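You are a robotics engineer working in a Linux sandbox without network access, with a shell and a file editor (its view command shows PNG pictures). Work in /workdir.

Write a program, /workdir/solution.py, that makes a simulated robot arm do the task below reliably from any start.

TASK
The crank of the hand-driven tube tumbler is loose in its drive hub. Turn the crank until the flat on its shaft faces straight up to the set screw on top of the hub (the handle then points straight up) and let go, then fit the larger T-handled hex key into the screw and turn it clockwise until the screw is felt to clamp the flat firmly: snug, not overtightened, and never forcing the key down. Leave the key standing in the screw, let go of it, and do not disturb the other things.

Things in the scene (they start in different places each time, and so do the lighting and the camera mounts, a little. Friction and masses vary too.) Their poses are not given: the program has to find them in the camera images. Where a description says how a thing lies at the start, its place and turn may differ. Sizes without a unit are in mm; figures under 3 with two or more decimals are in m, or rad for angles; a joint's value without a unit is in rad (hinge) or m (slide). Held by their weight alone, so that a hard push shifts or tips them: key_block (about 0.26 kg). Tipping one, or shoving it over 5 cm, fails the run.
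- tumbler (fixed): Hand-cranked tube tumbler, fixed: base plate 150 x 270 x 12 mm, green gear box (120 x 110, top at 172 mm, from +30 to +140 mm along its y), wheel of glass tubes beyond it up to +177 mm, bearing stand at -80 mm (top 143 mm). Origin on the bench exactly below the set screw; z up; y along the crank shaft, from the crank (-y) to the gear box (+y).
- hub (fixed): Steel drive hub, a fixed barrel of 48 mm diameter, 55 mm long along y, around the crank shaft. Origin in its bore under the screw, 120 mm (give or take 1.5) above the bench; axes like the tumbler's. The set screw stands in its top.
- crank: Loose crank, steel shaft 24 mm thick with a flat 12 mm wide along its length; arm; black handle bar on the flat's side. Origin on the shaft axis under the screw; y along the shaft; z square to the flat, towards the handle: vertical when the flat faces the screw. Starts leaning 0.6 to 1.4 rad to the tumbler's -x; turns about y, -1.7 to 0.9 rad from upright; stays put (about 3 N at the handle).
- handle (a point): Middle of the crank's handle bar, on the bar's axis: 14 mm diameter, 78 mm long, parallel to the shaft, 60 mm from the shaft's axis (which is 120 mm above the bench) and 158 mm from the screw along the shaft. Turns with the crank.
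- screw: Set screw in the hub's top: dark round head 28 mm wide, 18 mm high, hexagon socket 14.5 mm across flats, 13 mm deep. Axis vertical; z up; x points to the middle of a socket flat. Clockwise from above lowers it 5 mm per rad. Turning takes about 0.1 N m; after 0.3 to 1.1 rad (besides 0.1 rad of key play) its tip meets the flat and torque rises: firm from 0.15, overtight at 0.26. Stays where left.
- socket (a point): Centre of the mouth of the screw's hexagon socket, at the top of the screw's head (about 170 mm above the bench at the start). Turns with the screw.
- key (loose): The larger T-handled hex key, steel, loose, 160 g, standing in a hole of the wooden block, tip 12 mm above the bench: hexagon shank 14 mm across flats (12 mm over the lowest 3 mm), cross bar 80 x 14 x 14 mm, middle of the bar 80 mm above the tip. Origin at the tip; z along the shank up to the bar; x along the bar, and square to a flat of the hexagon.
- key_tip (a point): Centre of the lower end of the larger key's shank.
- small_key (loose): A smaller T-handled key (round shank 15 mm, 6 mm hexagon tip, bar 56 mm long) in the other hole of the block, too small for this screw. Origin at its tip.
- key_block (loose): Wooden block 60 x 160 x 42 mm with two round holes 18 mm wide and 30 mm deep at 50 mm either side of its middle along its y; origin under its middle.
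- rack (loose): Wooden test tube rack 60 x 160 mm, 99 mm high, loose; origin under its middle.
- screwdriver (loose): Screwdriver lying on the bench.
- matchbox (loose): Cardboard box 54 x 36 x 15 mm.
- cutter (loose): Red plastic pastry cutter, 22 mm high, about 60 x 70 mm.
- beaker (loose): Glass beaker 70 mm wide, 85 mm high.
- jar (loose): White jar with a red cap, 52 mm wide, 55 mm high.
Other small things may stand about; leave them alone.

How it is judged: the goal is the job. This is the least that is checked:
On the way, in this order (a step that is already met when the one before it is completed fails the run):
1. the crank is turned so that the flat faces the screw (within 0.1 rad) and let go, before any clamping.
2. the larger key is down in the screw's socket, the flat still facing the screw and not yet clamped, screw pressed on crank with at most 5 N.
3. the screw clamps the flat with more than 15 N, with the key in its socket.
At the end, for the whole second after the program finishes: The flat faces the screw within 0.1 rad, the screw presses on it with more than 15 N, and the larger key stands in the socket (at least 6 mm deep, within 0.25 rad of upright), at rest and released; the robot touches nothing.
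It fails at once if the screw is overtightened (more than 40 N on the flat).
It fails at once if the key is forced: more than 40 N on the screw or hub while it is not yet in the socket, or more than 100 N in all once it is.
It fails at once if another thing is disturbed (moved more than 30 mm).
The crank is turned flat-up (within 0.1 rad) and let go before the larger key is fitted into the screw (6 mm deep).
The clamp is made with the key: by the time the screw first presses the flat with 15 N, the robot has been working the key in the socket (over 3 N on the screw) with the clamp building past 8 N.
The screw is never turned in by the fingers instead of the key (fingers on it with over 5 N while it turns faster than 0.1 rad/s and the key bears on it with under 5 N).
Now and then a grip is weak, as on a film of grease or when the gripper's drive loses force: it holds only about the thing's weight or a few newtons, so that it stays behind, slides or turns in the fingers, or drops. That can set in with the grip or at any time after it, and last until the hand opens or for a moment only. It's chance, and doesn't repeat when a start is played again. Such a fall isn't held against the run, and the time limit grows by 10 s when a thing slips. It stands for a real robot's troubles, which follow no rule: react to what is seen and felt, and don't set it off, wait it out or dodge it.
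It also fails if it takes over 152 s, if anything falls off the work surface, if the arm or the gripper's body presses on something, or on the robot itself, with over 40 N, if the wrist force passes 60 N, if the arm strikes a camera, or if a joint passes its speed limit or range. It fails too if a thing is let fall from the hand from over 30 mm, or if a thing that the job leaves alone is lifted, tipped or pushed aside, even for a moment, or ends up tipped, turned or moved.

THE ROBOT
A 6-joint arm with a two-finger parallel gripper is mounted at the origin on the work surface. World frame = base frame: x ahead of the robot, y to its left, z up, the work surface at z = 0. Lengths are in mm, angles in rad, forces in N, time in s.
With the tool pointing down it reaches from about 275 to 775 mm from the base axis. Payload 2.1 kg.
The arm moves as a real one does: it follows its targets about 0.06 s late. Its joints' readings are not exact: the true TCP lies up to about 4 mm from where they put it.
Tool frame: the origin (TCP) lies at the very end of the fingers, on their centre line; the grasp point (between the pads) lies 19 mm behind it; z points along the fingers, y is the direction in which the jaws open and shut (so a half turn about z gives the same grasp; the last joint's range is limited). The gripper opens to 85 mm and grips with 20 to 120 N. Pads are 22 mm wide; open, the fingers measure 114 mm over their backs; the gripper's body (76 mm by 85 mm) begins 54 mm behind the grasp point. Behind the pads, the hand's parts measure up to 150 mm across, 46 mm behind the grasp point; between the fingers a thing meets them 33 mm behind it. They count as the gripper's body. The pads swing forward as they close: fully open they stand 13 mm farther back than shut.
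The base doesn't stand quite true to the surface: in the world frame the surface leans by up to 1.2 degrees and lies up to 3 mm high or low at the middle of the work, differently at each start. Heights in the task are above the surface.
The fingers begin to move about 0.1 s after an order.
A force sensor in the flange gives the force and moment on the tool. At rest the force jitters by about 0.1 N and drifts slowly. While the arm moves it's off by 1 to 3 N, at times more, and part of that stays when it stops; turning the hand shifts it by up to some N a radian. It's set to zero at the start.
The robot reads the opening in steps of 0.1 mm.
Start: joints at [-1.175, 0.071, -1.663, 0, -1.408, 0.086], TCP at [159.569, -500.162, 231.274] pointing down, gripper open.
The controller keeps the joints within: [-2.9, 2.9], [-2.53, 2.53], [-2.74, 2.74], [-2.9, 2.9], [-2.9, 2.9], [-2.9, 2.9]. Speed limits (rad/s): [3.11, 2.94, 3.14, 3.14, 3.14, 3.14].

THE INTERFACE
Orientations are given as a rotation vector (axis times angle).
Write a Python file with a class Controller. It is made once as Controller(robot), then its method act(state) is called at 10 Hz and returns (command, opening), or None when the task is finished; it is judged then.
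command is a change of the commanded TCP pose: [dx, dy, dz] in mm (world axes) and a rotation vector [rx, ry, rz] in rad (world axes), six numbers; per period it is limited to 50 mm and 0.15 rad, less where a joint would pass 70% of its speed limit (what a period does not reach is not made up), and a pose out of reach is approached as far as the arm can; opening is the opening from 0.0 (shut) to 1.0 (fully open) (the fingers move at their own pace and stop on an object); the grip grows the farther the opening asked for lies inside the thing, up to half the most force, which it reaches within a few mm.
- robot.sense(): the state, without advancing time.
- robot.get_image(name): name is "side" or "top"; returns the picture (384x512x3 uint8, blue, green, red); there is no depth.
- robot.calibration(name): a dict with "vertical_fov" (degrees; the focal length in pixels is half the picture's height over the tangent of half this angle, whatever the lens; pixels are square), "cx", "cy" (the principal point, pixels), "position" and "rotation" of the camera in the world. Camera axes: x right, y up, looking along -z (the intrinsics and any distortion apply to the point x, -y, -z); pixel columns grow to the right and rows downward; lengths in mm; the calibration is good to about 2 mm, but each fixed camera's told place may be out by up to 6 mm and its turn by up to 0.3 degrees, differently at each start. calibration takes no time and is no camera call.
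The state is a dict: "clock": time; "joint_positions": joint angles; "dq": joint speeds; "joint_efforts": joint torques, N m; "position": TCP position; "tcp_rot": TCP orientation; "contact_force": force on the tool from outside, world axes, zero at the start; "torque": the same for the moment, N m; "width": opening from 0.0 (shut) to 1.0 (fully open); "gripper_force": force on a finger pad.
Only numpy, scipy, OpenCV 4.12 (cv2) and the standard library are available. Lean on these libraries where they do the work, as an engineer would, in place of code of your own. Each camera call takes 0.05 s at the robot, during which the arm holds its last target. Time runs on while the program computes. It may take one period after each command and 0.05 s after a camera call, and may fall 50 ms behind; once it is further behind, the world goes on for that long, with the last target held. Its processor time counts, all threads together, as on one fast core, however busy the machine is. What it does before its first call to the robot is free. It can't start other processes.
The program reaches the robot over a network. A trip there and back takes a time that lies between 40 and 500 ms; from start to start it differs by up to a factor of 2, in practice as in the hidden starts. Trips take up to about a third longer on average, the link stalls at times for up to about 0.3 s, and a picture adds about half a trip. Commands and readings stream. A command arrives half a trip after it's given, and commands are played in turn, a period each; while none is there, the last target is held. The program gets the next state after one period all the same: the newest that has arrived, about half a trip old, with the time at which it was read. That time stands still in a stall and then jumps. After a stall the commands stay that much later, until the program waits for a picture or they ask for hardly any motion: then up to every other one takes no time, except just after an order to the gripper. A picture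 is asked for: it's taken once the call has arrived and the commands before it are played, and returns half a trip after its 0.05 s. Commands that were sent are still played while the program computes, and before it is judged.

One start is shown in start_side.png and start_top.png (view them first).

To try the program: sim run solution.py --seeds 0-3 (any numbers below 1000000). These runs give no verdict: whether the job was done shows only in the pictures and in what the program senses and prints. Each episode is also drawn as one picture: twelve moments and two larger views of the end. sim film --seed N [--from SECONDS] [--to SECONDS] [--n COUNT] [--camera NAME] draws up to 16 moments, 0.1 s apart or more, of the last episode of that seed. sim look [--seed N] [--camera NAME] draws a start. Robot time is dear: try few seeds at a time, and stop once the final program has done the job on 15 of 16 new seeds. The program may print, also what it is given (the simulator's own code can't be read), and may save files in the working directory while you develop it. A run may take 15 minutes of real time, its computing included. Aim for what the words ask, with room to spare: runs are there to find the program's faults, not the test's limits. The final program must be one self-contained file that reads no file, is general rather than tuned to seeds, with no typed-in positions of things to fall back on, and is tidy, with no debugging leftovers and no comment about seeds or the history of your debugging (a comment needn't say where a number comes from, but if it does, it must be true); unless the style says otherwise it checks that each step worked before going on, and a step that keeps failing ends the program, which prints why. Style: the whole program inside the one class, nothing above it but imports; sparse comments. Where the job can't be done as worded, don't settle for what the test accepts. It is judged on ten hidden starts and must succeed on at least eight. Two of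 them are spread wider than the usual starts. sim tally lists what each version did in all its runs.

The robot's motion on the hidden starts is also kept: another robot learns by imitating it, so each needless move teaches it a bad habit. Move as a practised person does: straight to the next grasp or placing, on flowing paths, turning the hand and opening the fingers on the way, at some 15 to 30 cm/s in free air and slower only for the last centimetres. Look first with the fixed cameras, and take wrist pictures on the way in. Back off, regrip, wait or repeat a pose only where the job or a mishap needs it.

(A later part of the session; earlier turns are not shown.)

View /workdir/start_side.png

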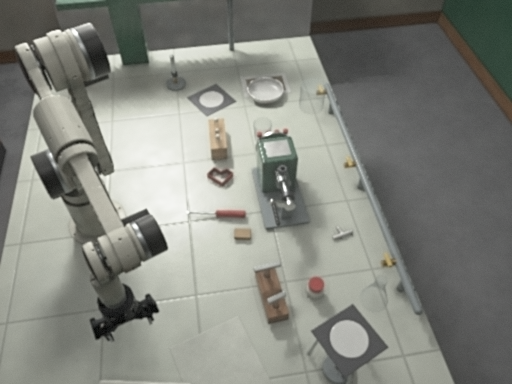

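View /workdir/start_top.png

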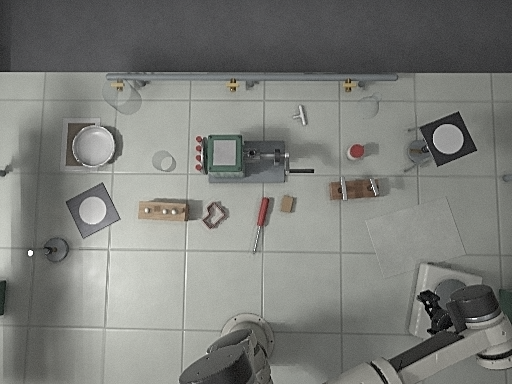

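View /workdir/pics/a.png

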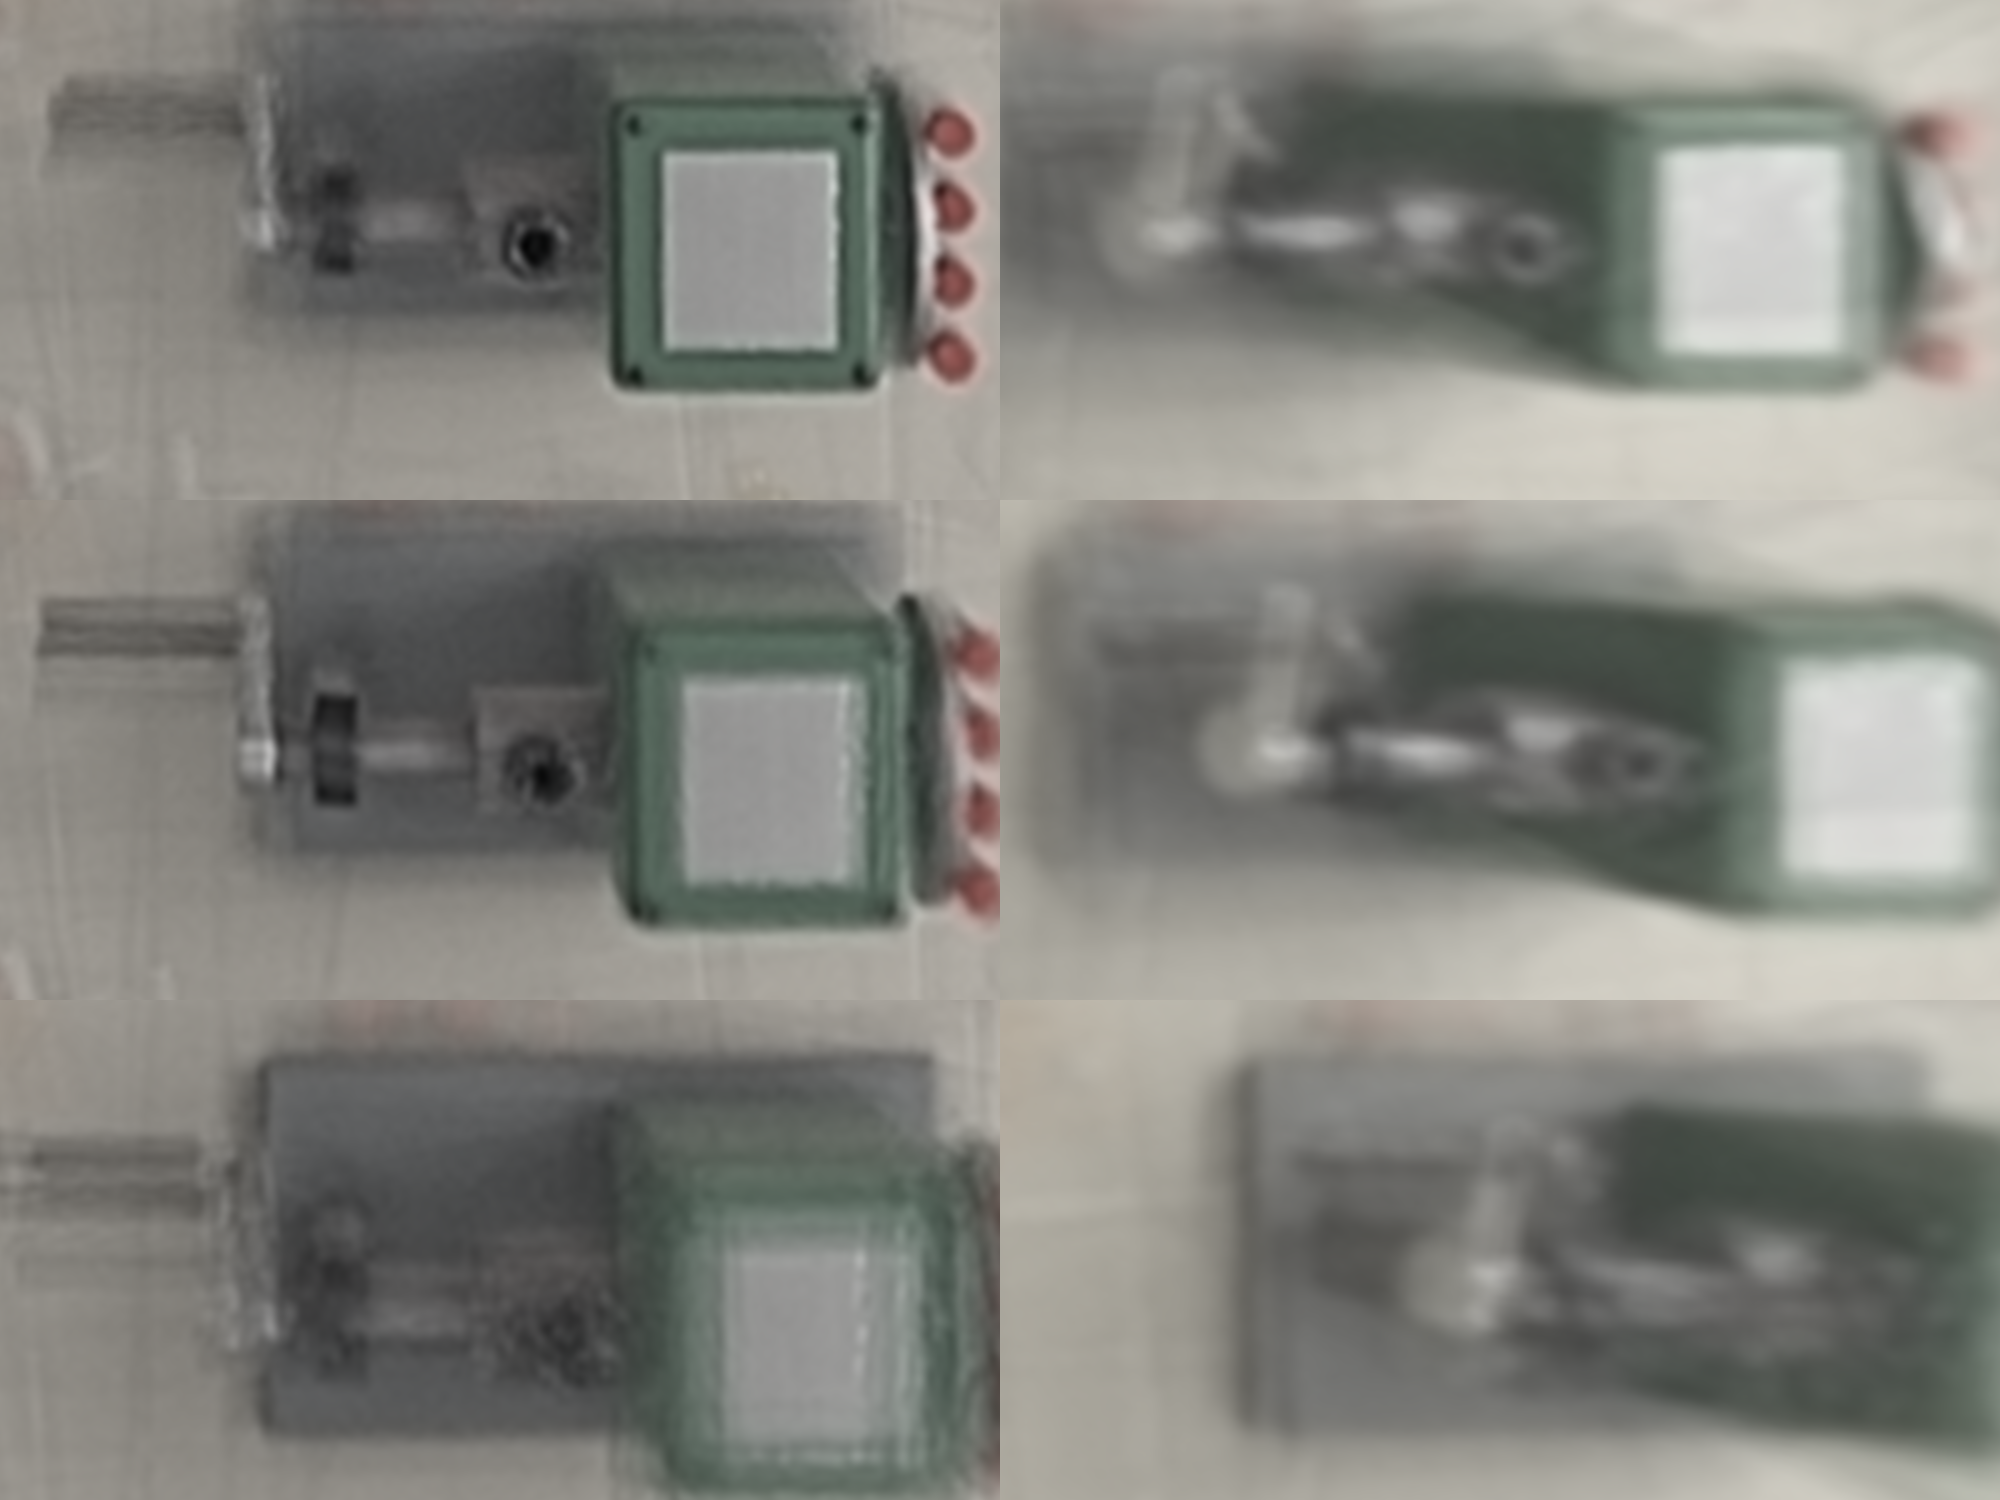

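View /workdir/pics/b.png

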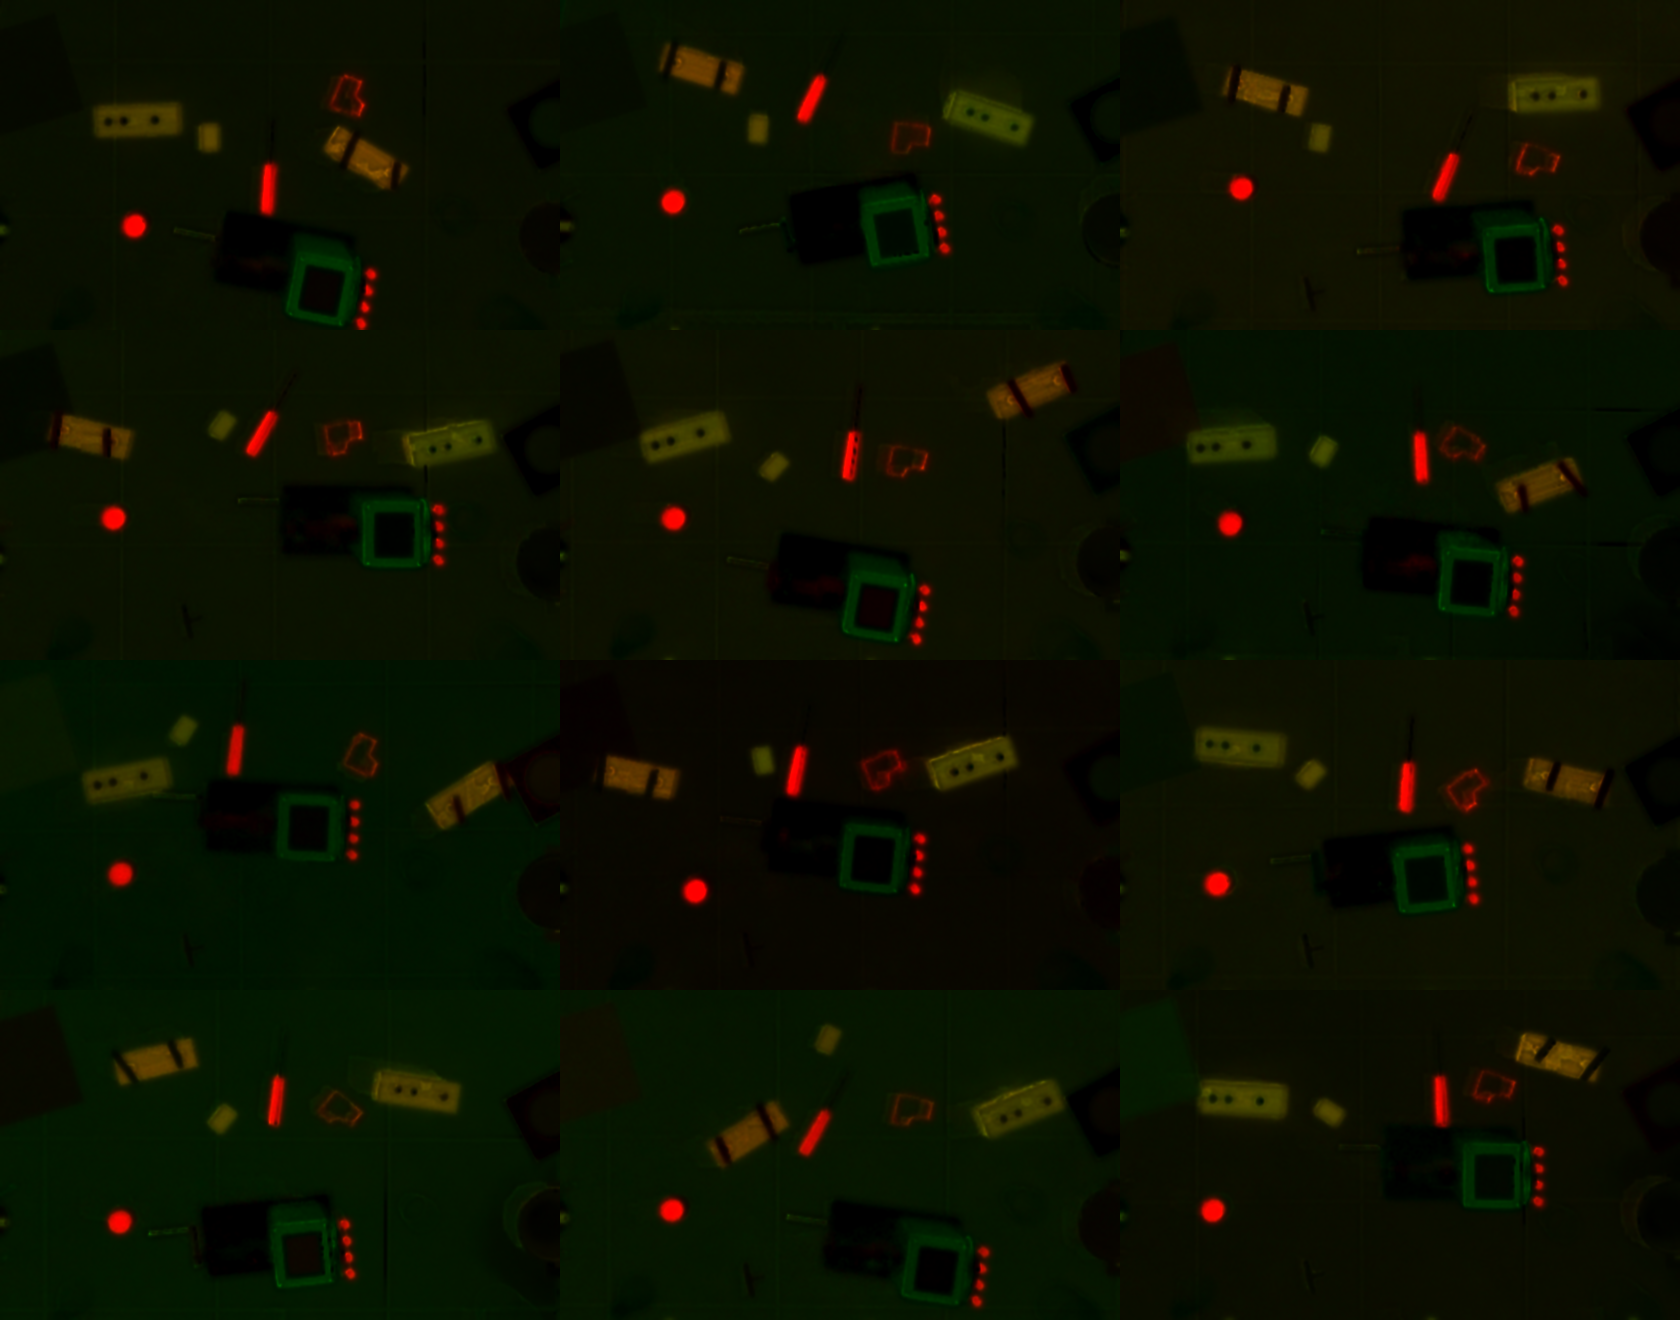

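```bash
cd /workdir; sed -i 's/range(4)/range(1)/; s/time.time()\*1000/time.time()*1e6/' grab.py; sim run grab.py --seeds 12-35 > g.log; awk '/^seed/{s=$2; sub(":","",s)} /data\/g/{print "mv",$1,"data/s" s ".pkl"}' g.log | sh; ls data | wc -l
cat > vis.py <<'E'
import cv2
import numpy as np
from scipy import ndimage, optimize
from scipy.spatial.transform import Rotation


class Vis:
    @staticmethod
    def rot(a):
        return np.array([[np.cos(a), -np.sin(a)], [np.sin(a), np.cos(a)]])

    @staticmethod
    def grid(xs, ys):
        return np.stack(np.meshgrid(xs, ys, indexing="ij"), -1).astype(float)

    def look(self, name):
        """Takes a picture; returns a function giving its colours at places xy and height z."""
        cal = self.robot.calibration(name)
        image = cv2.GaussianBlur(self.robot.get_image(name).astype(np.float32), (0, 0), 0.6)
        turn = Rotation.from_rotvec(cal["rotation"]).as_matrix()
        focal = image.shape[0] / 2 / np.tan(np.radians(cal["vertical_fov"]) / 2)

        def view(xy, z):
            q = xy @ turn[:2] + np.multiply.outer(z, turn[2]) - cal["position"] @ turn
            u = cal["cx"] - focal * q[..., 0] / q[..., 2]
            v = cal["cy"] + focal * q[..., 1] / q[..., 2]
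            maps = [m.reshape(len(m), -1).astype(np.float32) for m in (u, v)]
            return cv2.remap(image, *maps, cv2.INTER_CUBIC, borderMode=cv2.BORDER_REPLICATE).reshape(u.shape + (3,))

        return view

    @staticmethod
    def green(c):
        return np.clip((c[..., 1] - c[..., 2]) / (c.mean(-1) + 10) / 0.2, 0, 1)

    @staticmethod
    def brown(c):
        red, yellow = c[..., 2] - c[..., 1], c[..., 1] - c[..., 0]
        return np.clip(np.minimum(red, 2 * yellow) / (c.mean(-1) + 10) / 0.3, 0, 1)

    def match(self, tint, places, yaws, inner, outer):
        """Best (contrast, centre, yaw) of a rectangle that has more of the tint than its border."""
        cell = places[1, 0, 0] - places[0, 0, 0]
        reach = np.ceil(np.hypot(*outer) / cell)
        span = np.arange(-reach, reach + 1) * cell
        found = []
        for yaw in yaws:
            q = np.abs(self.grid(span, span) @ self.rot(yaw))
            core = (q < inner).all(-1)
            border = (q < outer).all(-1) & ~core
            score = cv2.filter2D(tint, -1, core / core.sum() - border / border.sum())
            _, best, _, (col, row) = cv2.minMaxLoc(score)
            found.append((best, places[row, col], yaw))
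        return max(found, key=lambda f: f[0])

    def outline(self, view, centre, yaw, half, z):
        """Colour contrast across each side (+x, -x, +y, -y) of a level rectangle."""
        t, one = np.linspace(-0.9, 0.9, 24), np.ones(24)
        rim = np.stack([[one, -one, t, t], [t, t, one, -one]], -1) * half
        out = np.array([[2, 0], [-2, 0], [0, 2], [0, -2]])[:, None]
        a, b = view(np.array([rim + out, rim - out]) @ self.rot(yaw).T + centre, z)
        return np.sqrt(np.linalg.norm(a - b, axis=-1) + 3).mean(-1)

    @staticmethod
    def refine(score, start, steps):
        start, steps = np.array(start, float), np.array(steps, float)
        simplex = np.vstack([np.zeros(len(start)), np.eye(len(start))])
        fit = optimize.minimize(lambda p: -score(start + p * steps), simplex[0], method="Nelder-Mead",
                                options=dict(initial_simplex=simplex, xatol=0.03, fatol=1))
        return start + fit.x * steps

    def find_tumbler(self, top):
        places = self.grid(np.arange(250, 950, 4), np.arange(-550, 550, 4))
        score, centre, yaw = self.match(-self.green(top(places, 172)), places, np.arange(-0.75, 0.8, 0.125), (40, 35), (58, 53))
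        p = self.refine(lambda p: self.outline(top, p[:2], p[2], (39.6, 34.7), 172).mean(), [*centre, yaw], [2, 2, 0.05])
        return score,p

    def find_block(self, view, places, yaws):
        return self.match(self.brown(view(places, 42)), places, yaws, (30, 80), (45, 95))
E
cat > t1.py <<'E'
from util import *
from vis import Vis
import time
np.set_printoptions(precision=3,suppress=True,linewidth=150)
class Rb:
    def __init__(s,d):s.d=d
    def calibration(s,n):return s.d['cal'][n]
    def get_image(s,n):return s.d['im'][n][0]
if __name__=='__main__':
  ims=[]
  for i in range(36):
    v=Vis();v.robot=Rb(load(i));top=v.look('top');side=v.look('side');t=time.process_time()
    T=v.find_tumbler(top)
    B=v.find_block(top,v.grid(np.arange(150,800,4),np.arange(-600,600,4)),np.arange(-1.57,1.57,.1))
    print(i,T,B,time.process_time()-t)
    g=v.grid(np.arange(-70,70,1.),np.arange(-110,110,1.))@v.rot(B[2]).T+B[1]
    ims+=[top(g,99),side(g,99)]
  cv2.imwrite('pics/a.png',grid(ims,8).clip(0,255).astype('u1'))
E
python3 t1.py
```

View /workdir/pics/a.png

```text
36
0 (0.7418428063392639, array([738.429,  66.786,  -0.195])) (0.4716018736362457, array([514., 164.]), np.float64(-0.5699999999999992)) 0.15397224899999995
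1 (0.5851241946220398, array([637.166,  95.974,   0.17 ])) (0.46104297041893005, array([ 342., -256.]), np.float64(-0.2699999999999989)) 0.1392071399999999
2 (0.6528792381286621, array([683.204, 202.911,   0.079])) (0.4255928099155426, array([ 386., -248.]), np.float64(-0.2699999999999989)) 0.14204897000000005
3 (0.6976345777511597, array([584.159, 198.879,  -0.006])) (0.40094074606895447, array([ 414., -364.]), np.float64(-0.2699999999999989)) 0.14706132999999988
4 (0.6687129735946655, array([716.41 ,  60.168,  -0.175])) (0.3876437842845917, array([322., 372.]), np.float64(0.4300000000000017)) 0.14901852000000004
5 (0.6587204337120056, array([670.988, 121.969,  -0.101])) (0.3386636972427368, array([506., 276.]), np.float64(0.3300000000000016)) 0.13730428999999988
6 (0.5540263056755066, array([523.804,  44.326,  -0.049])) (0.41590431332588196, array([470., 368.]), np.float64(0.5300000000000018)) 0.14978683000000004
7 (0.6797273755073547, array([572.489,  50.843,  -0.109])) (0.4565252959728241, array([ 434., -396.]), np.float64(-0.16999999999999882)) 0.14331516999999994
8 (0.6206982731819153, array([614.175,  43.347,   0.109])) (0.37842774391174316, array([438., 320.]), np.float64(-0.2699999999999989)) 0.14648839999999996
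9 (0.675425112247467, array([694.186,  38.341,   0.097])) (0.43648895621299744, array([ 342., -248.]), np.float64(0.23000000000000154)) 0.14838809000000008
10 (0.5877958536148071, array([725.886, 165.376,  -0.151])) (0.3701711595058441, array([ 474., -160.]), np.float64(0.5300000000000018)) 0.15436230000000029
11 (0.6289056539535522, array([551.903, 164.41 ,  -0.007])) (0.4707586467266083, array([330., 304.]), np.float64(-0.2699999999999989)) 0.16006924999999983
12 (0.7187519669532776, array([607.67 , 187.058,   0.156])) (0.4964292049407959, array([406., 356.]), np.float64(0.5300000000000018)) 0.14246208000000005
13 (0.555314302444458, array([674.893,  57.172,  -0.107])) (0.30323293805122375, array([398., 220.]), np.float64(-0.06999999999999873)) 0.1405266799999998
14 (0.528270959854126, array([596.106, 132.597,   0.141])) (0.39226803183555603, array([382., 168.]), np.float64(-0.369999999999999)) 0.14309590000000005
15 (0.41062214970588684, array([606.921, 223.498,  -0.184])) (0.32271409034729004, array([422., 260.]), np.float64(0.3300000000000016)) 0.14400754000000004
16 (0.6724741458892822, array([648.34 ,  72.133,  -0.064])) (0.47746291756629944, array([434., 364.]), np.float64(0.3300000000000016)) 0.1407435800000001
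17 (0.46568334102630615, array([631.177,  99.458,  -0.06 ])) (0.2582333981990814, array([418., 348.]), np.float64(0.13000000000000145)) 0.13733379999999995
18 (0.698494553565979, array([571.291,  92.311,  -0.175])) (0.39274922013282776, array([338., 320.]), np.float64(0.23000000000000154)) 0.12695710999999976
19 (0.5492837429046631, array([712.403, 195.259,  -0.068])) (0.36108431220054626, array([530., 364.]), np.float64(-0.2699999999999989)) 0.13224568999999997
20 (0.6772817969322205, array([689.061,  39.785,   0.009])) (0.4198513925075531, array([354., 304.]), np.float64(-0.369999999999999)) 0.12141014000000006
21 (0.5690878629684448, array([662.313,  83.958,  -0.166])) (0.28771379590034485, array([542., 348.]), np.float64(-0.4699999999999991)) 0.12256871000000036
22 (0.6579957604408264, array([671.895, 205.213,   0.064])) (0.48874396085739136, array([514., 400.]), np.float64(-0.06999999999999873)) 0.12351627999999959
23 (0.7415338754653931, array([693.876,  39.585,  -0.157])) (0.39733999967575073, array([ 386., -160.]), np.float64(0.03000000000000136)) 0.1304008699999999
24 (0.5448330640792847, array([521.782,  56.251,   0.007])) (0.3600713312625885, array([ 458., -328.]), np.float64(0.13000000000000145)) 0.13438314999999967
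25 (0.5887295007705688, array([675.627, -12.976,  -0.071])) (0.34657222032546997, array([394., 224.]), np.float64(0.13000000000000145)) 0.13302470899999985
26 (0.597540020942688, array([705.339, 128.192,   0.076])) (0.35276442766189575, array([ 422., -196.]), np.float64(0.23000000000000154)) 0.12579394000000033
27 (0.7565780282020569, array([608.513, 198.418,  -0.067])) (0.45303189754486084, array([ 450., -212.]), np.float64(-0.06999999999999873)) 0.12509122999999978
28 (0.7550942301750183, array([614.146,  96.704,  -0.185])) (0.43605735898017883, array([454., 284.]), np.float64(0.23000000000000154)) 0.13073230000000002
29 (0.7194387316703796, array([645.454, 135.524,  -0.179])) (0.44796982407569885, array([486., 192.]), np.float64(-0.5699999999999992)) 0.13092533000000017
30 (0.5454822778701782, array([656.901, 164.235,   0.16 ])) (0.4836721122264862, array([ 490., -228.]), np.float64(0.4300000000000017)) 0.13094033999999954
31 (0.654754638671875, array([662.771, 178.596,  -0.009])) (0.370693176984787, array([406., 292.]), np.float64(-0.06999999999999873)) 0.13359669000000007
32 (0.6986286640167236, array([582.914, 101.364,  -0.07 ])) (0.4294402301311493, array([ 522., -280.]), np.float64(0.6300000000000019)) 0.13296848999999966
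33 (0.6797714233398438, array([584.675,  47.685,  -0.103])) (0.4186364710330963, array([458., 288.]), np.float64(-0.369999999999999)) 0.13236895999999998
34 (0.40880993008613586, array([659.771, 155.709,   0.171])) (0.3675999641418457, array([406., 180.]), np.float64(-0.5699999999999992)) 0.13223054000000012
35 (0.4552883207798004, array([683.455, 122.455,   0.177])) (0.29812973737716675, array([470., 236.]), np.float64(-0.4699999999999991)) 0.13195293999999969
```

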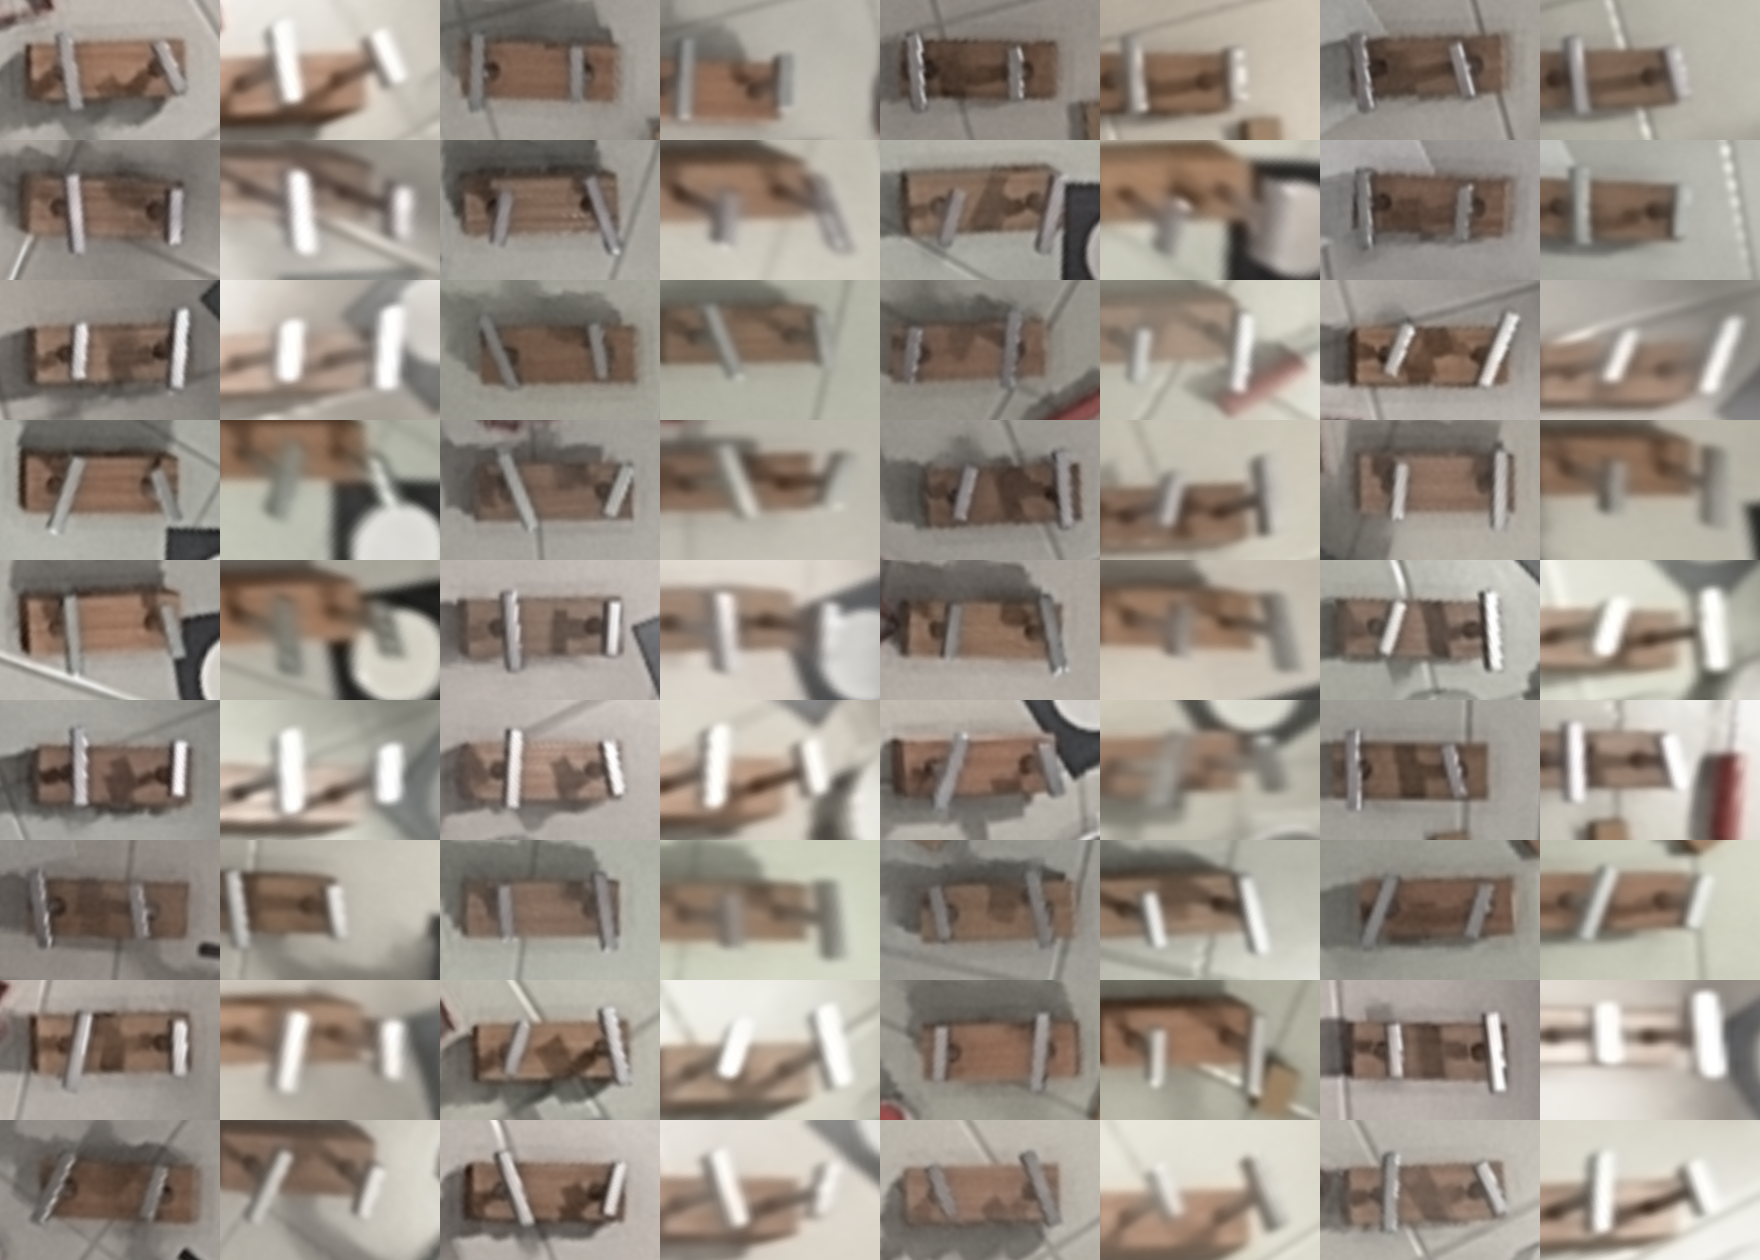

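```bash
cd /workdir; python3 - <<'E'
s=open('vis.py').read()
s=s.replace("        return view\n","        view.eye = np.array(cal[\"position\"])\n        return view\n")
a=s.index("    def outline");b=s.index("    @staticmethod\n    def refine")
s=s[:a]+'''    def across(self, view, centre, yaw, half, z):
        """Colours just outside and just inside the sides (+x, -x, +y, -y) of a level rectangle."""
        t, one = np.linspace(-0.94, 0.94, 24), np.ones(24)
        rim = np.stack([[one, -one, t, t], [t, t, one, -one]], -1) * half
        out = np.array([[2, 0], [-2, 0], [0, 2], [0, -2]])[:, None]
        return view(np.array([rim + out, rim - out]) @ self.rot(yaw).T + centre, z)

    def outline(self, view, centre, yaw, half, z):
        outside, inside = self.across(view, centre, yaw, half, z)
        return np.sqrt(np.linalg.norm(outside - inside, axis=-1) + 3).mean(-1)

'''+s[b:]
s=s[:s.index("    def find_tumbler")]+'''    def fit_plate(self, view, centre, yaw):
        return self.refine(lambda p: self.outline(view, p[:2], p[2], (39.6, 34.7), 172).mean(),
                           [*centre, yaw], [2, 2, 0.05])

    def find_tumbler(self, top, side):
        places = self.grid(np.arange(250, 950, 4), np.arange(-550, 550, 4))
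        score, centre, yaw = self.match(-self.green(top(places, 172)), places,
                                        np.arange(-0.75, 0.8, 0.125), (40, 35), (58, 53))
        plate = self.fit_plate(top, centre, yaw)
        shifts = self.grid(np.arange(-21, 22, 3), np.arange(-30, 31, 3)).reshape(-1, 1, 1, 1, 2)
        start = max(plate[:2] + shifts.reshape(-1,2), key=lambda c: np.log(self.outline(side, c, plate[2], (40, 35), 172)).sum())
        return score, plate, self.fit_plate(side, start, plate[2])

    def handle_contrast(self, top, origin, yaw, lean):
        centre = origin + self.rot(yaw) @ [-60 * np.sin(lean), -158]
        outside, inside = np.log(self.across(top, centre, yaw, (7, 38), 120 + 60 * np.cos(lean)).mean(-1).clip(0) + 40)
        return (outside - inside)[:2].mean()

    def find_lean(self, top, origin, yaw):
        leans = np.arange(-0.9, 1.6, 0.01)
        scores = ndimage.gaussian_filter1d([self.handle_contrast(top, origin, yaw, a) for a in leans], 1.5)
        return leans[scores.argmax()], scores.max()

    def fit_block(self, view, centre, yaw):
        """Refines the block's pose; returns it, the yaws of both bars and the evidence that each is the long one."""
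        towards = (view.eye[:2] - centre) @ self.rot(yaw)
        heights = np.where(np.repeat(towards, 2) * [1, -1, 1, -1] > [30, 30, 80, 80], 1.0, 42.0)[:, None]

        def wood(p):
            outside, inside = self.brown(self.across(view, p[:2], p[2], (30, 80), heights))
            return (inside - outside).mean(-1) @ [2, 2, 1, 1]

        def bar(p, hole, turn, length):
            sides = self.outline(view, p[:2] + self.rot(p[2]) @ [0, hole], turn, (length / 2, 6.5), 98)
            return sides @ [20, 20, length, length]

        p = self.refine(wood, [*centre, yaw], [3, 3, 0.05])
        turns = [max(p[2] + np.arange(-1.5, 1.6, 0.06), key=lambda a: bar(p, hole, a, 56)) for hole in (-50, 50)]
        fits = []
        for lengths in ((80, 56), (56, 80)):
            def score(q):
                return 600 * wood(q) + bar(q, -50, q[3], lengths[0]) + bar(q, 50, q[4], lengths[1])
            q = self.refine(score, [*p, *turns], [1.5, 1.5, 0.02, 0.06, 0.06])
            fits.append((score(q), q))
        return fits

    def find_key(self, top, side):
        places = self.grid(np.arange(150, 800, 4), np.arange(-600, 600, 4))
        tint=self.brown(top(places, 42))
        s, centre, yaw = self.match(tint, places, np.arange(-1.57, 1.57, 0.1), (30, 80), (45, 95))
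        a = self.fit_block(top, centre, yaw)
        tint[np.linalg.norm(places-centre,axis=-1)<90]=0
        s2,c2,y2 = self.match(tint, places, np.arange(-1.57, 1.57, 0.1), (30, 80), (45, 95))
        r=self.fit_block(top,c2,y2)
        q=a[0][1]
        places = self.grid(np.arange(-130, 131, 2), np.arange(-150, 151, 2)) + q[:2]
        _, centre, yaw = self.match(self.brown(side(places, 21)), places, [q[2]], (32, 98), (47, 113))
        b = self.fit_block(side, centre, yaw)
        return a,b,(s,s2,r[0][0])
'''
open('vis.py','w').write(s)
E
cat > t2.py <<'E'
from t1 import *
ims=[];D=[]
for i in range(36):
    v=Vis();v.robot=Rb(load(i));top=v.look('top');side=v.look('side');t=time.process_time()
    s,p,p2=v.find_tumbler(top,side)
    o=p[:2]+v.rot(p[2])@[0,-85]
    L=v.find_lean(top,o,p[2])
    h=v.refine(lambda q:v.outline(top,q[:2],q[2],(7,38),120+60*np.cos(L[0]))[[0,0,1,1,3]].sum(),[*(o+v.rot(p[2])@[-60*np.sin(L[0]),-158]),p[2]],[1,1,.02])
    a,b,r=v.find_key(top,side)
    k=int(a[1][0]+b[1][0]>a[0][0]+b[0][0])
    print(i,p2-p,'%.3f'%(h[2]-p[2]),np.array(L),'| %.0f %.0f'%(a[1][0]-a[0][0],b[1][0]-b[0][0]),b[k][1]-a[k][1],'%.2f %.2f %.0f'%r,int(a[k][0]),'%.2f'%(time.process_time()-t))
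    for w,f in((top,a),(side,b)):
        q=f[k][1];g=v.grid(np.arange(-60,60,.5),np.arange(-35,35,.5))@v.rot(q[3+k]).T+q[:2]+v.rot(q[2])@[0,100*k-50]
        im=w(g,98).copy()
        for u in(56,84):
            for vv in(40,200):cv2.circle(im,(u,vv),2,(0,255,0),-1)
        ims.append(im)
cv2.imwrite('pics/a.png',grid(ims,12).clip(0,255).astype('u1'))
E
python3 t2.py
```

View /workdir/pics/a.png

```text
0 [-11.188   5.089   0.023] -0.004 [0.99  0.567] | -379 -332 [-11.637   3.826   0.026   0.47    0.   ] 0.47 0.29 2109 3648 0.56
1 [  3.65  -14.08   -0.002] 0.006 [0.92  0.555] | 100 -367 [ -1.812 -34.615   0.03    0.157  -0.459] 0.46 0.20 1918 1957 0.50
2 [-1.758  6.256  0.059] -0.014 [0.63  0.385] | -142 -262 [ -7.435 -23.483  -0.     -0.558   0.699] 0.43 0.18 2112 2406 0.54
3 [ 0.892 -6.012  0.037] -0.023 [1.22  0.461] | 13 -342 [ -3.401 -23.17   -0.015  -0.68   -0.528] 0.40 0.19 2308 2405 0.52
4 [-2.054  4.689  0.028] -0.002 [0.69  0.461] | -1 -435 [-9.015 19.476  0.015 -0.717 -0.238] 0.39 0.24 1814 2436 0.53
5 [0.712 9.063 0.013] 0.016 [1.33  0.395] | 344 209 [-1.189 10.055  0.048 -0.746 -0.046] 0.34 0.18 1980 3073 0.45
6 [5.2   9.918 0.007] -0.012 [0.84  0.447] | 162 429 [-0.556 26.301 -0.078  0.222  0.773] 0.42 0.25 1883 2411 0.47
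7 [-4.206 10.284  0.024] -0.002 [0.75  0.545] | -52 -338 [ -9.969 -31.536  -0.033   1.144  -0.631] 0.46 0.25 2472 2170 0.41
8 [-4.34  -5.51   0.012] -0.004 [1.27  0.473] | 141 485 [0.335 8.149 0.006 1.226 0.68 ] 0.38 0.20 1978 2905 0.44
9 [-19.909  33.738  -0.019] 0.003 [1.27  0.477] | -164 -170 [-14.47    2.422  -0.006   0.036  -0.059] 0.44 0.33 2109 2901 0.42
10 [-4.252 16.223  0.02 ] -0.003 [1.04  0.469] | 3 391 [ 15.758 -17.301   0.046  -1.986   0.339] 0.37 0.21 2090 1879 0.43
11 [ 1.064 16.294  0.034] -0.007 [0.98  0.445] | 29 536 [13.557 29.117  0.005  0.764 -1.008] 0.47 0.25 2039 2530 0.44
12 [-9.811  4.406  0.015] 0.004 [1.    0.556] | -477 107 [-12.542   2.194   0.01   -1.31    0.64 ] 0.50 0.29 2134 3850 0.45
13 [-13.056   9.683   0.047] -0.000 [0.64  0.393] | -86 -247 [-9.311 17.559 -0.039 -0.47   1.048] 0.30 0.22 1882 2043 0.48
14 [ 0.244 -8.773 -0.003] -0.007 [1.02  0.467] | 62 228 [10.138 12.202 -0.021 -1.161 -0.945] 0.39 0.20 2033 2275 0.47
15 [-3.106  0.454  0.   ] -0.016 [1.09  0.286] | 115 344 [-5.    18.06   0.01  -0.998  0.672] 0.32 0.18 2037 2251 0.50
16 [3.928 4.958 0.002] -0.012 [1.4   0.461] | -239 -357 [-3.38  25.371  0.048  1.651 -0.6  ] 0.48 0.22 2326 2472 0.48
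17 [ 2.367 -1.194  0.013] 0.005 [0.79  0.477] | -128 -169 [1.69  7.005 0.003 0.14  0.447] 0.26 0.15 1635 2714 0.54
18 [ 0.198 14.945  0.013] -0.004 [0.98  0.334] | 247 391 [-3.508 27.396  0.007 -0.72   0.04 ] 0.39 0.15 1753 2507 0.53
19 [-1.366  3.621  0.007] -0.003 [1.    0.476] | 322 609 [ 1.843 12.965  0.017 -0.044 -0.002] 0.36 0.31 1898 3362 0.50
20 [-1.068  1.161  0.003] -0.003 [0.84  0.424] | 57 -283 [ 9.276 13.318  0.023 -0.233 -1.397] 0.42 0.20 1789 2642 0.56
21 [-11.685  -9.505  -0.005] 0.003 [0.62  0.402] | 16 -461 [-3.628  2.69  -0.015  0.956 -1.057] 0.29 0.18 2032 2297 0.53
22 [-4.8    5.434 -0.011] -0.010 [1.41  0.534] | 88 12 [-9.272 27.051  0.105  1.15   0.292] 0.49 0.19 2054 2502 0.53
23 [-11.646   6.585   0.013] 0.001 [0.83  0.586] | -396 -404 [ -7.418 -24.71    0.013  -0.635   0.315] 0.40 0.22 2248 2646 0.44
24 [ 3.076 -8.145 -0.039] -0.014 [0.83  0.441] | -144 -353 [  6.026 -42.012  -0.019   0.686  -0.99 ] 0.36 0.18 2117 2152 0.45
25 [9.76  6.786 0.011] -0.005 [1.18  0.363] | 379 367 [ 8.081 11.205  0.002 -0.045 -0.028] 0.35 0.27 2006 2980 0.44
26 [9. 8. 0.] 0.003 [0.94  0.384] | 131 431 [ 8.379  3.434 -0.039 -0.318  0.291] 0.35 0.22 2198 2124 0.46
27 [-9.285  8.236  0.013] 0.001 [1.2   0.601] | -578 -311 [-8.632  1.917  0.038  0.008  0.047] 0.45 0.25 1841 3163 0.46
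28 [ 1.319 -1.967  0.014] -0.007 [0.97  0.544] | -217 -598 [-2.626 13.368 -0.023  0.584 -1.09 ] 0.44 0.16 1789 2683 0.56
29 [-1.949  0.404 -0.014] -0.004 [0.62  0.486] | 2 239 [ 7.208 14.396 -0.04   0.569  0.67 ] 0.45 0.27 1997 2713 0.50
30 [4.882 1.518 0.002] -0.001 [1.04  0.514] | 471 550 [ 5.74   1.039 -0.001  0.035  0.052] 0.48 0.22 2146 3488 0.49
31 [-18.902   0.966   0.007] -0.001 [0.65  0.386] | 143 133 [-23.628 -70.829   0.081   0.779  -0.488] 0.37 0.14 1863 2837 0.49
32 [ 2.563  4.758 -0.005] -0.000 [0.72  0.553] | -340 -449 [ 2.696 -1.35  -0.004  0.017  0.013] 0.43 0.18 2243 3208 0.49
33 [-3.012 -3.678 -0.001] -0.001 [1.2   0.617] | -229 -359 [ 3.93  16.669  0.032 -0.669  1.019] 0.42 0.21 2062 2667 0.47
34 [ 3.378  4.777 -0.007] 0.000 [1.2   0.463] | 534 333 [ 4.254  4.56  -0.036  0.039  0.052] 0.37 0.22 1890 2905 0.50
35 [-2.877 -9.607 -0.019] -0.006 [0.78 0.41] | 19 -472 [ 6.115 21.399  0.002  1.217 -1.103] 0.30 0.18 1876 2193 0.50
```

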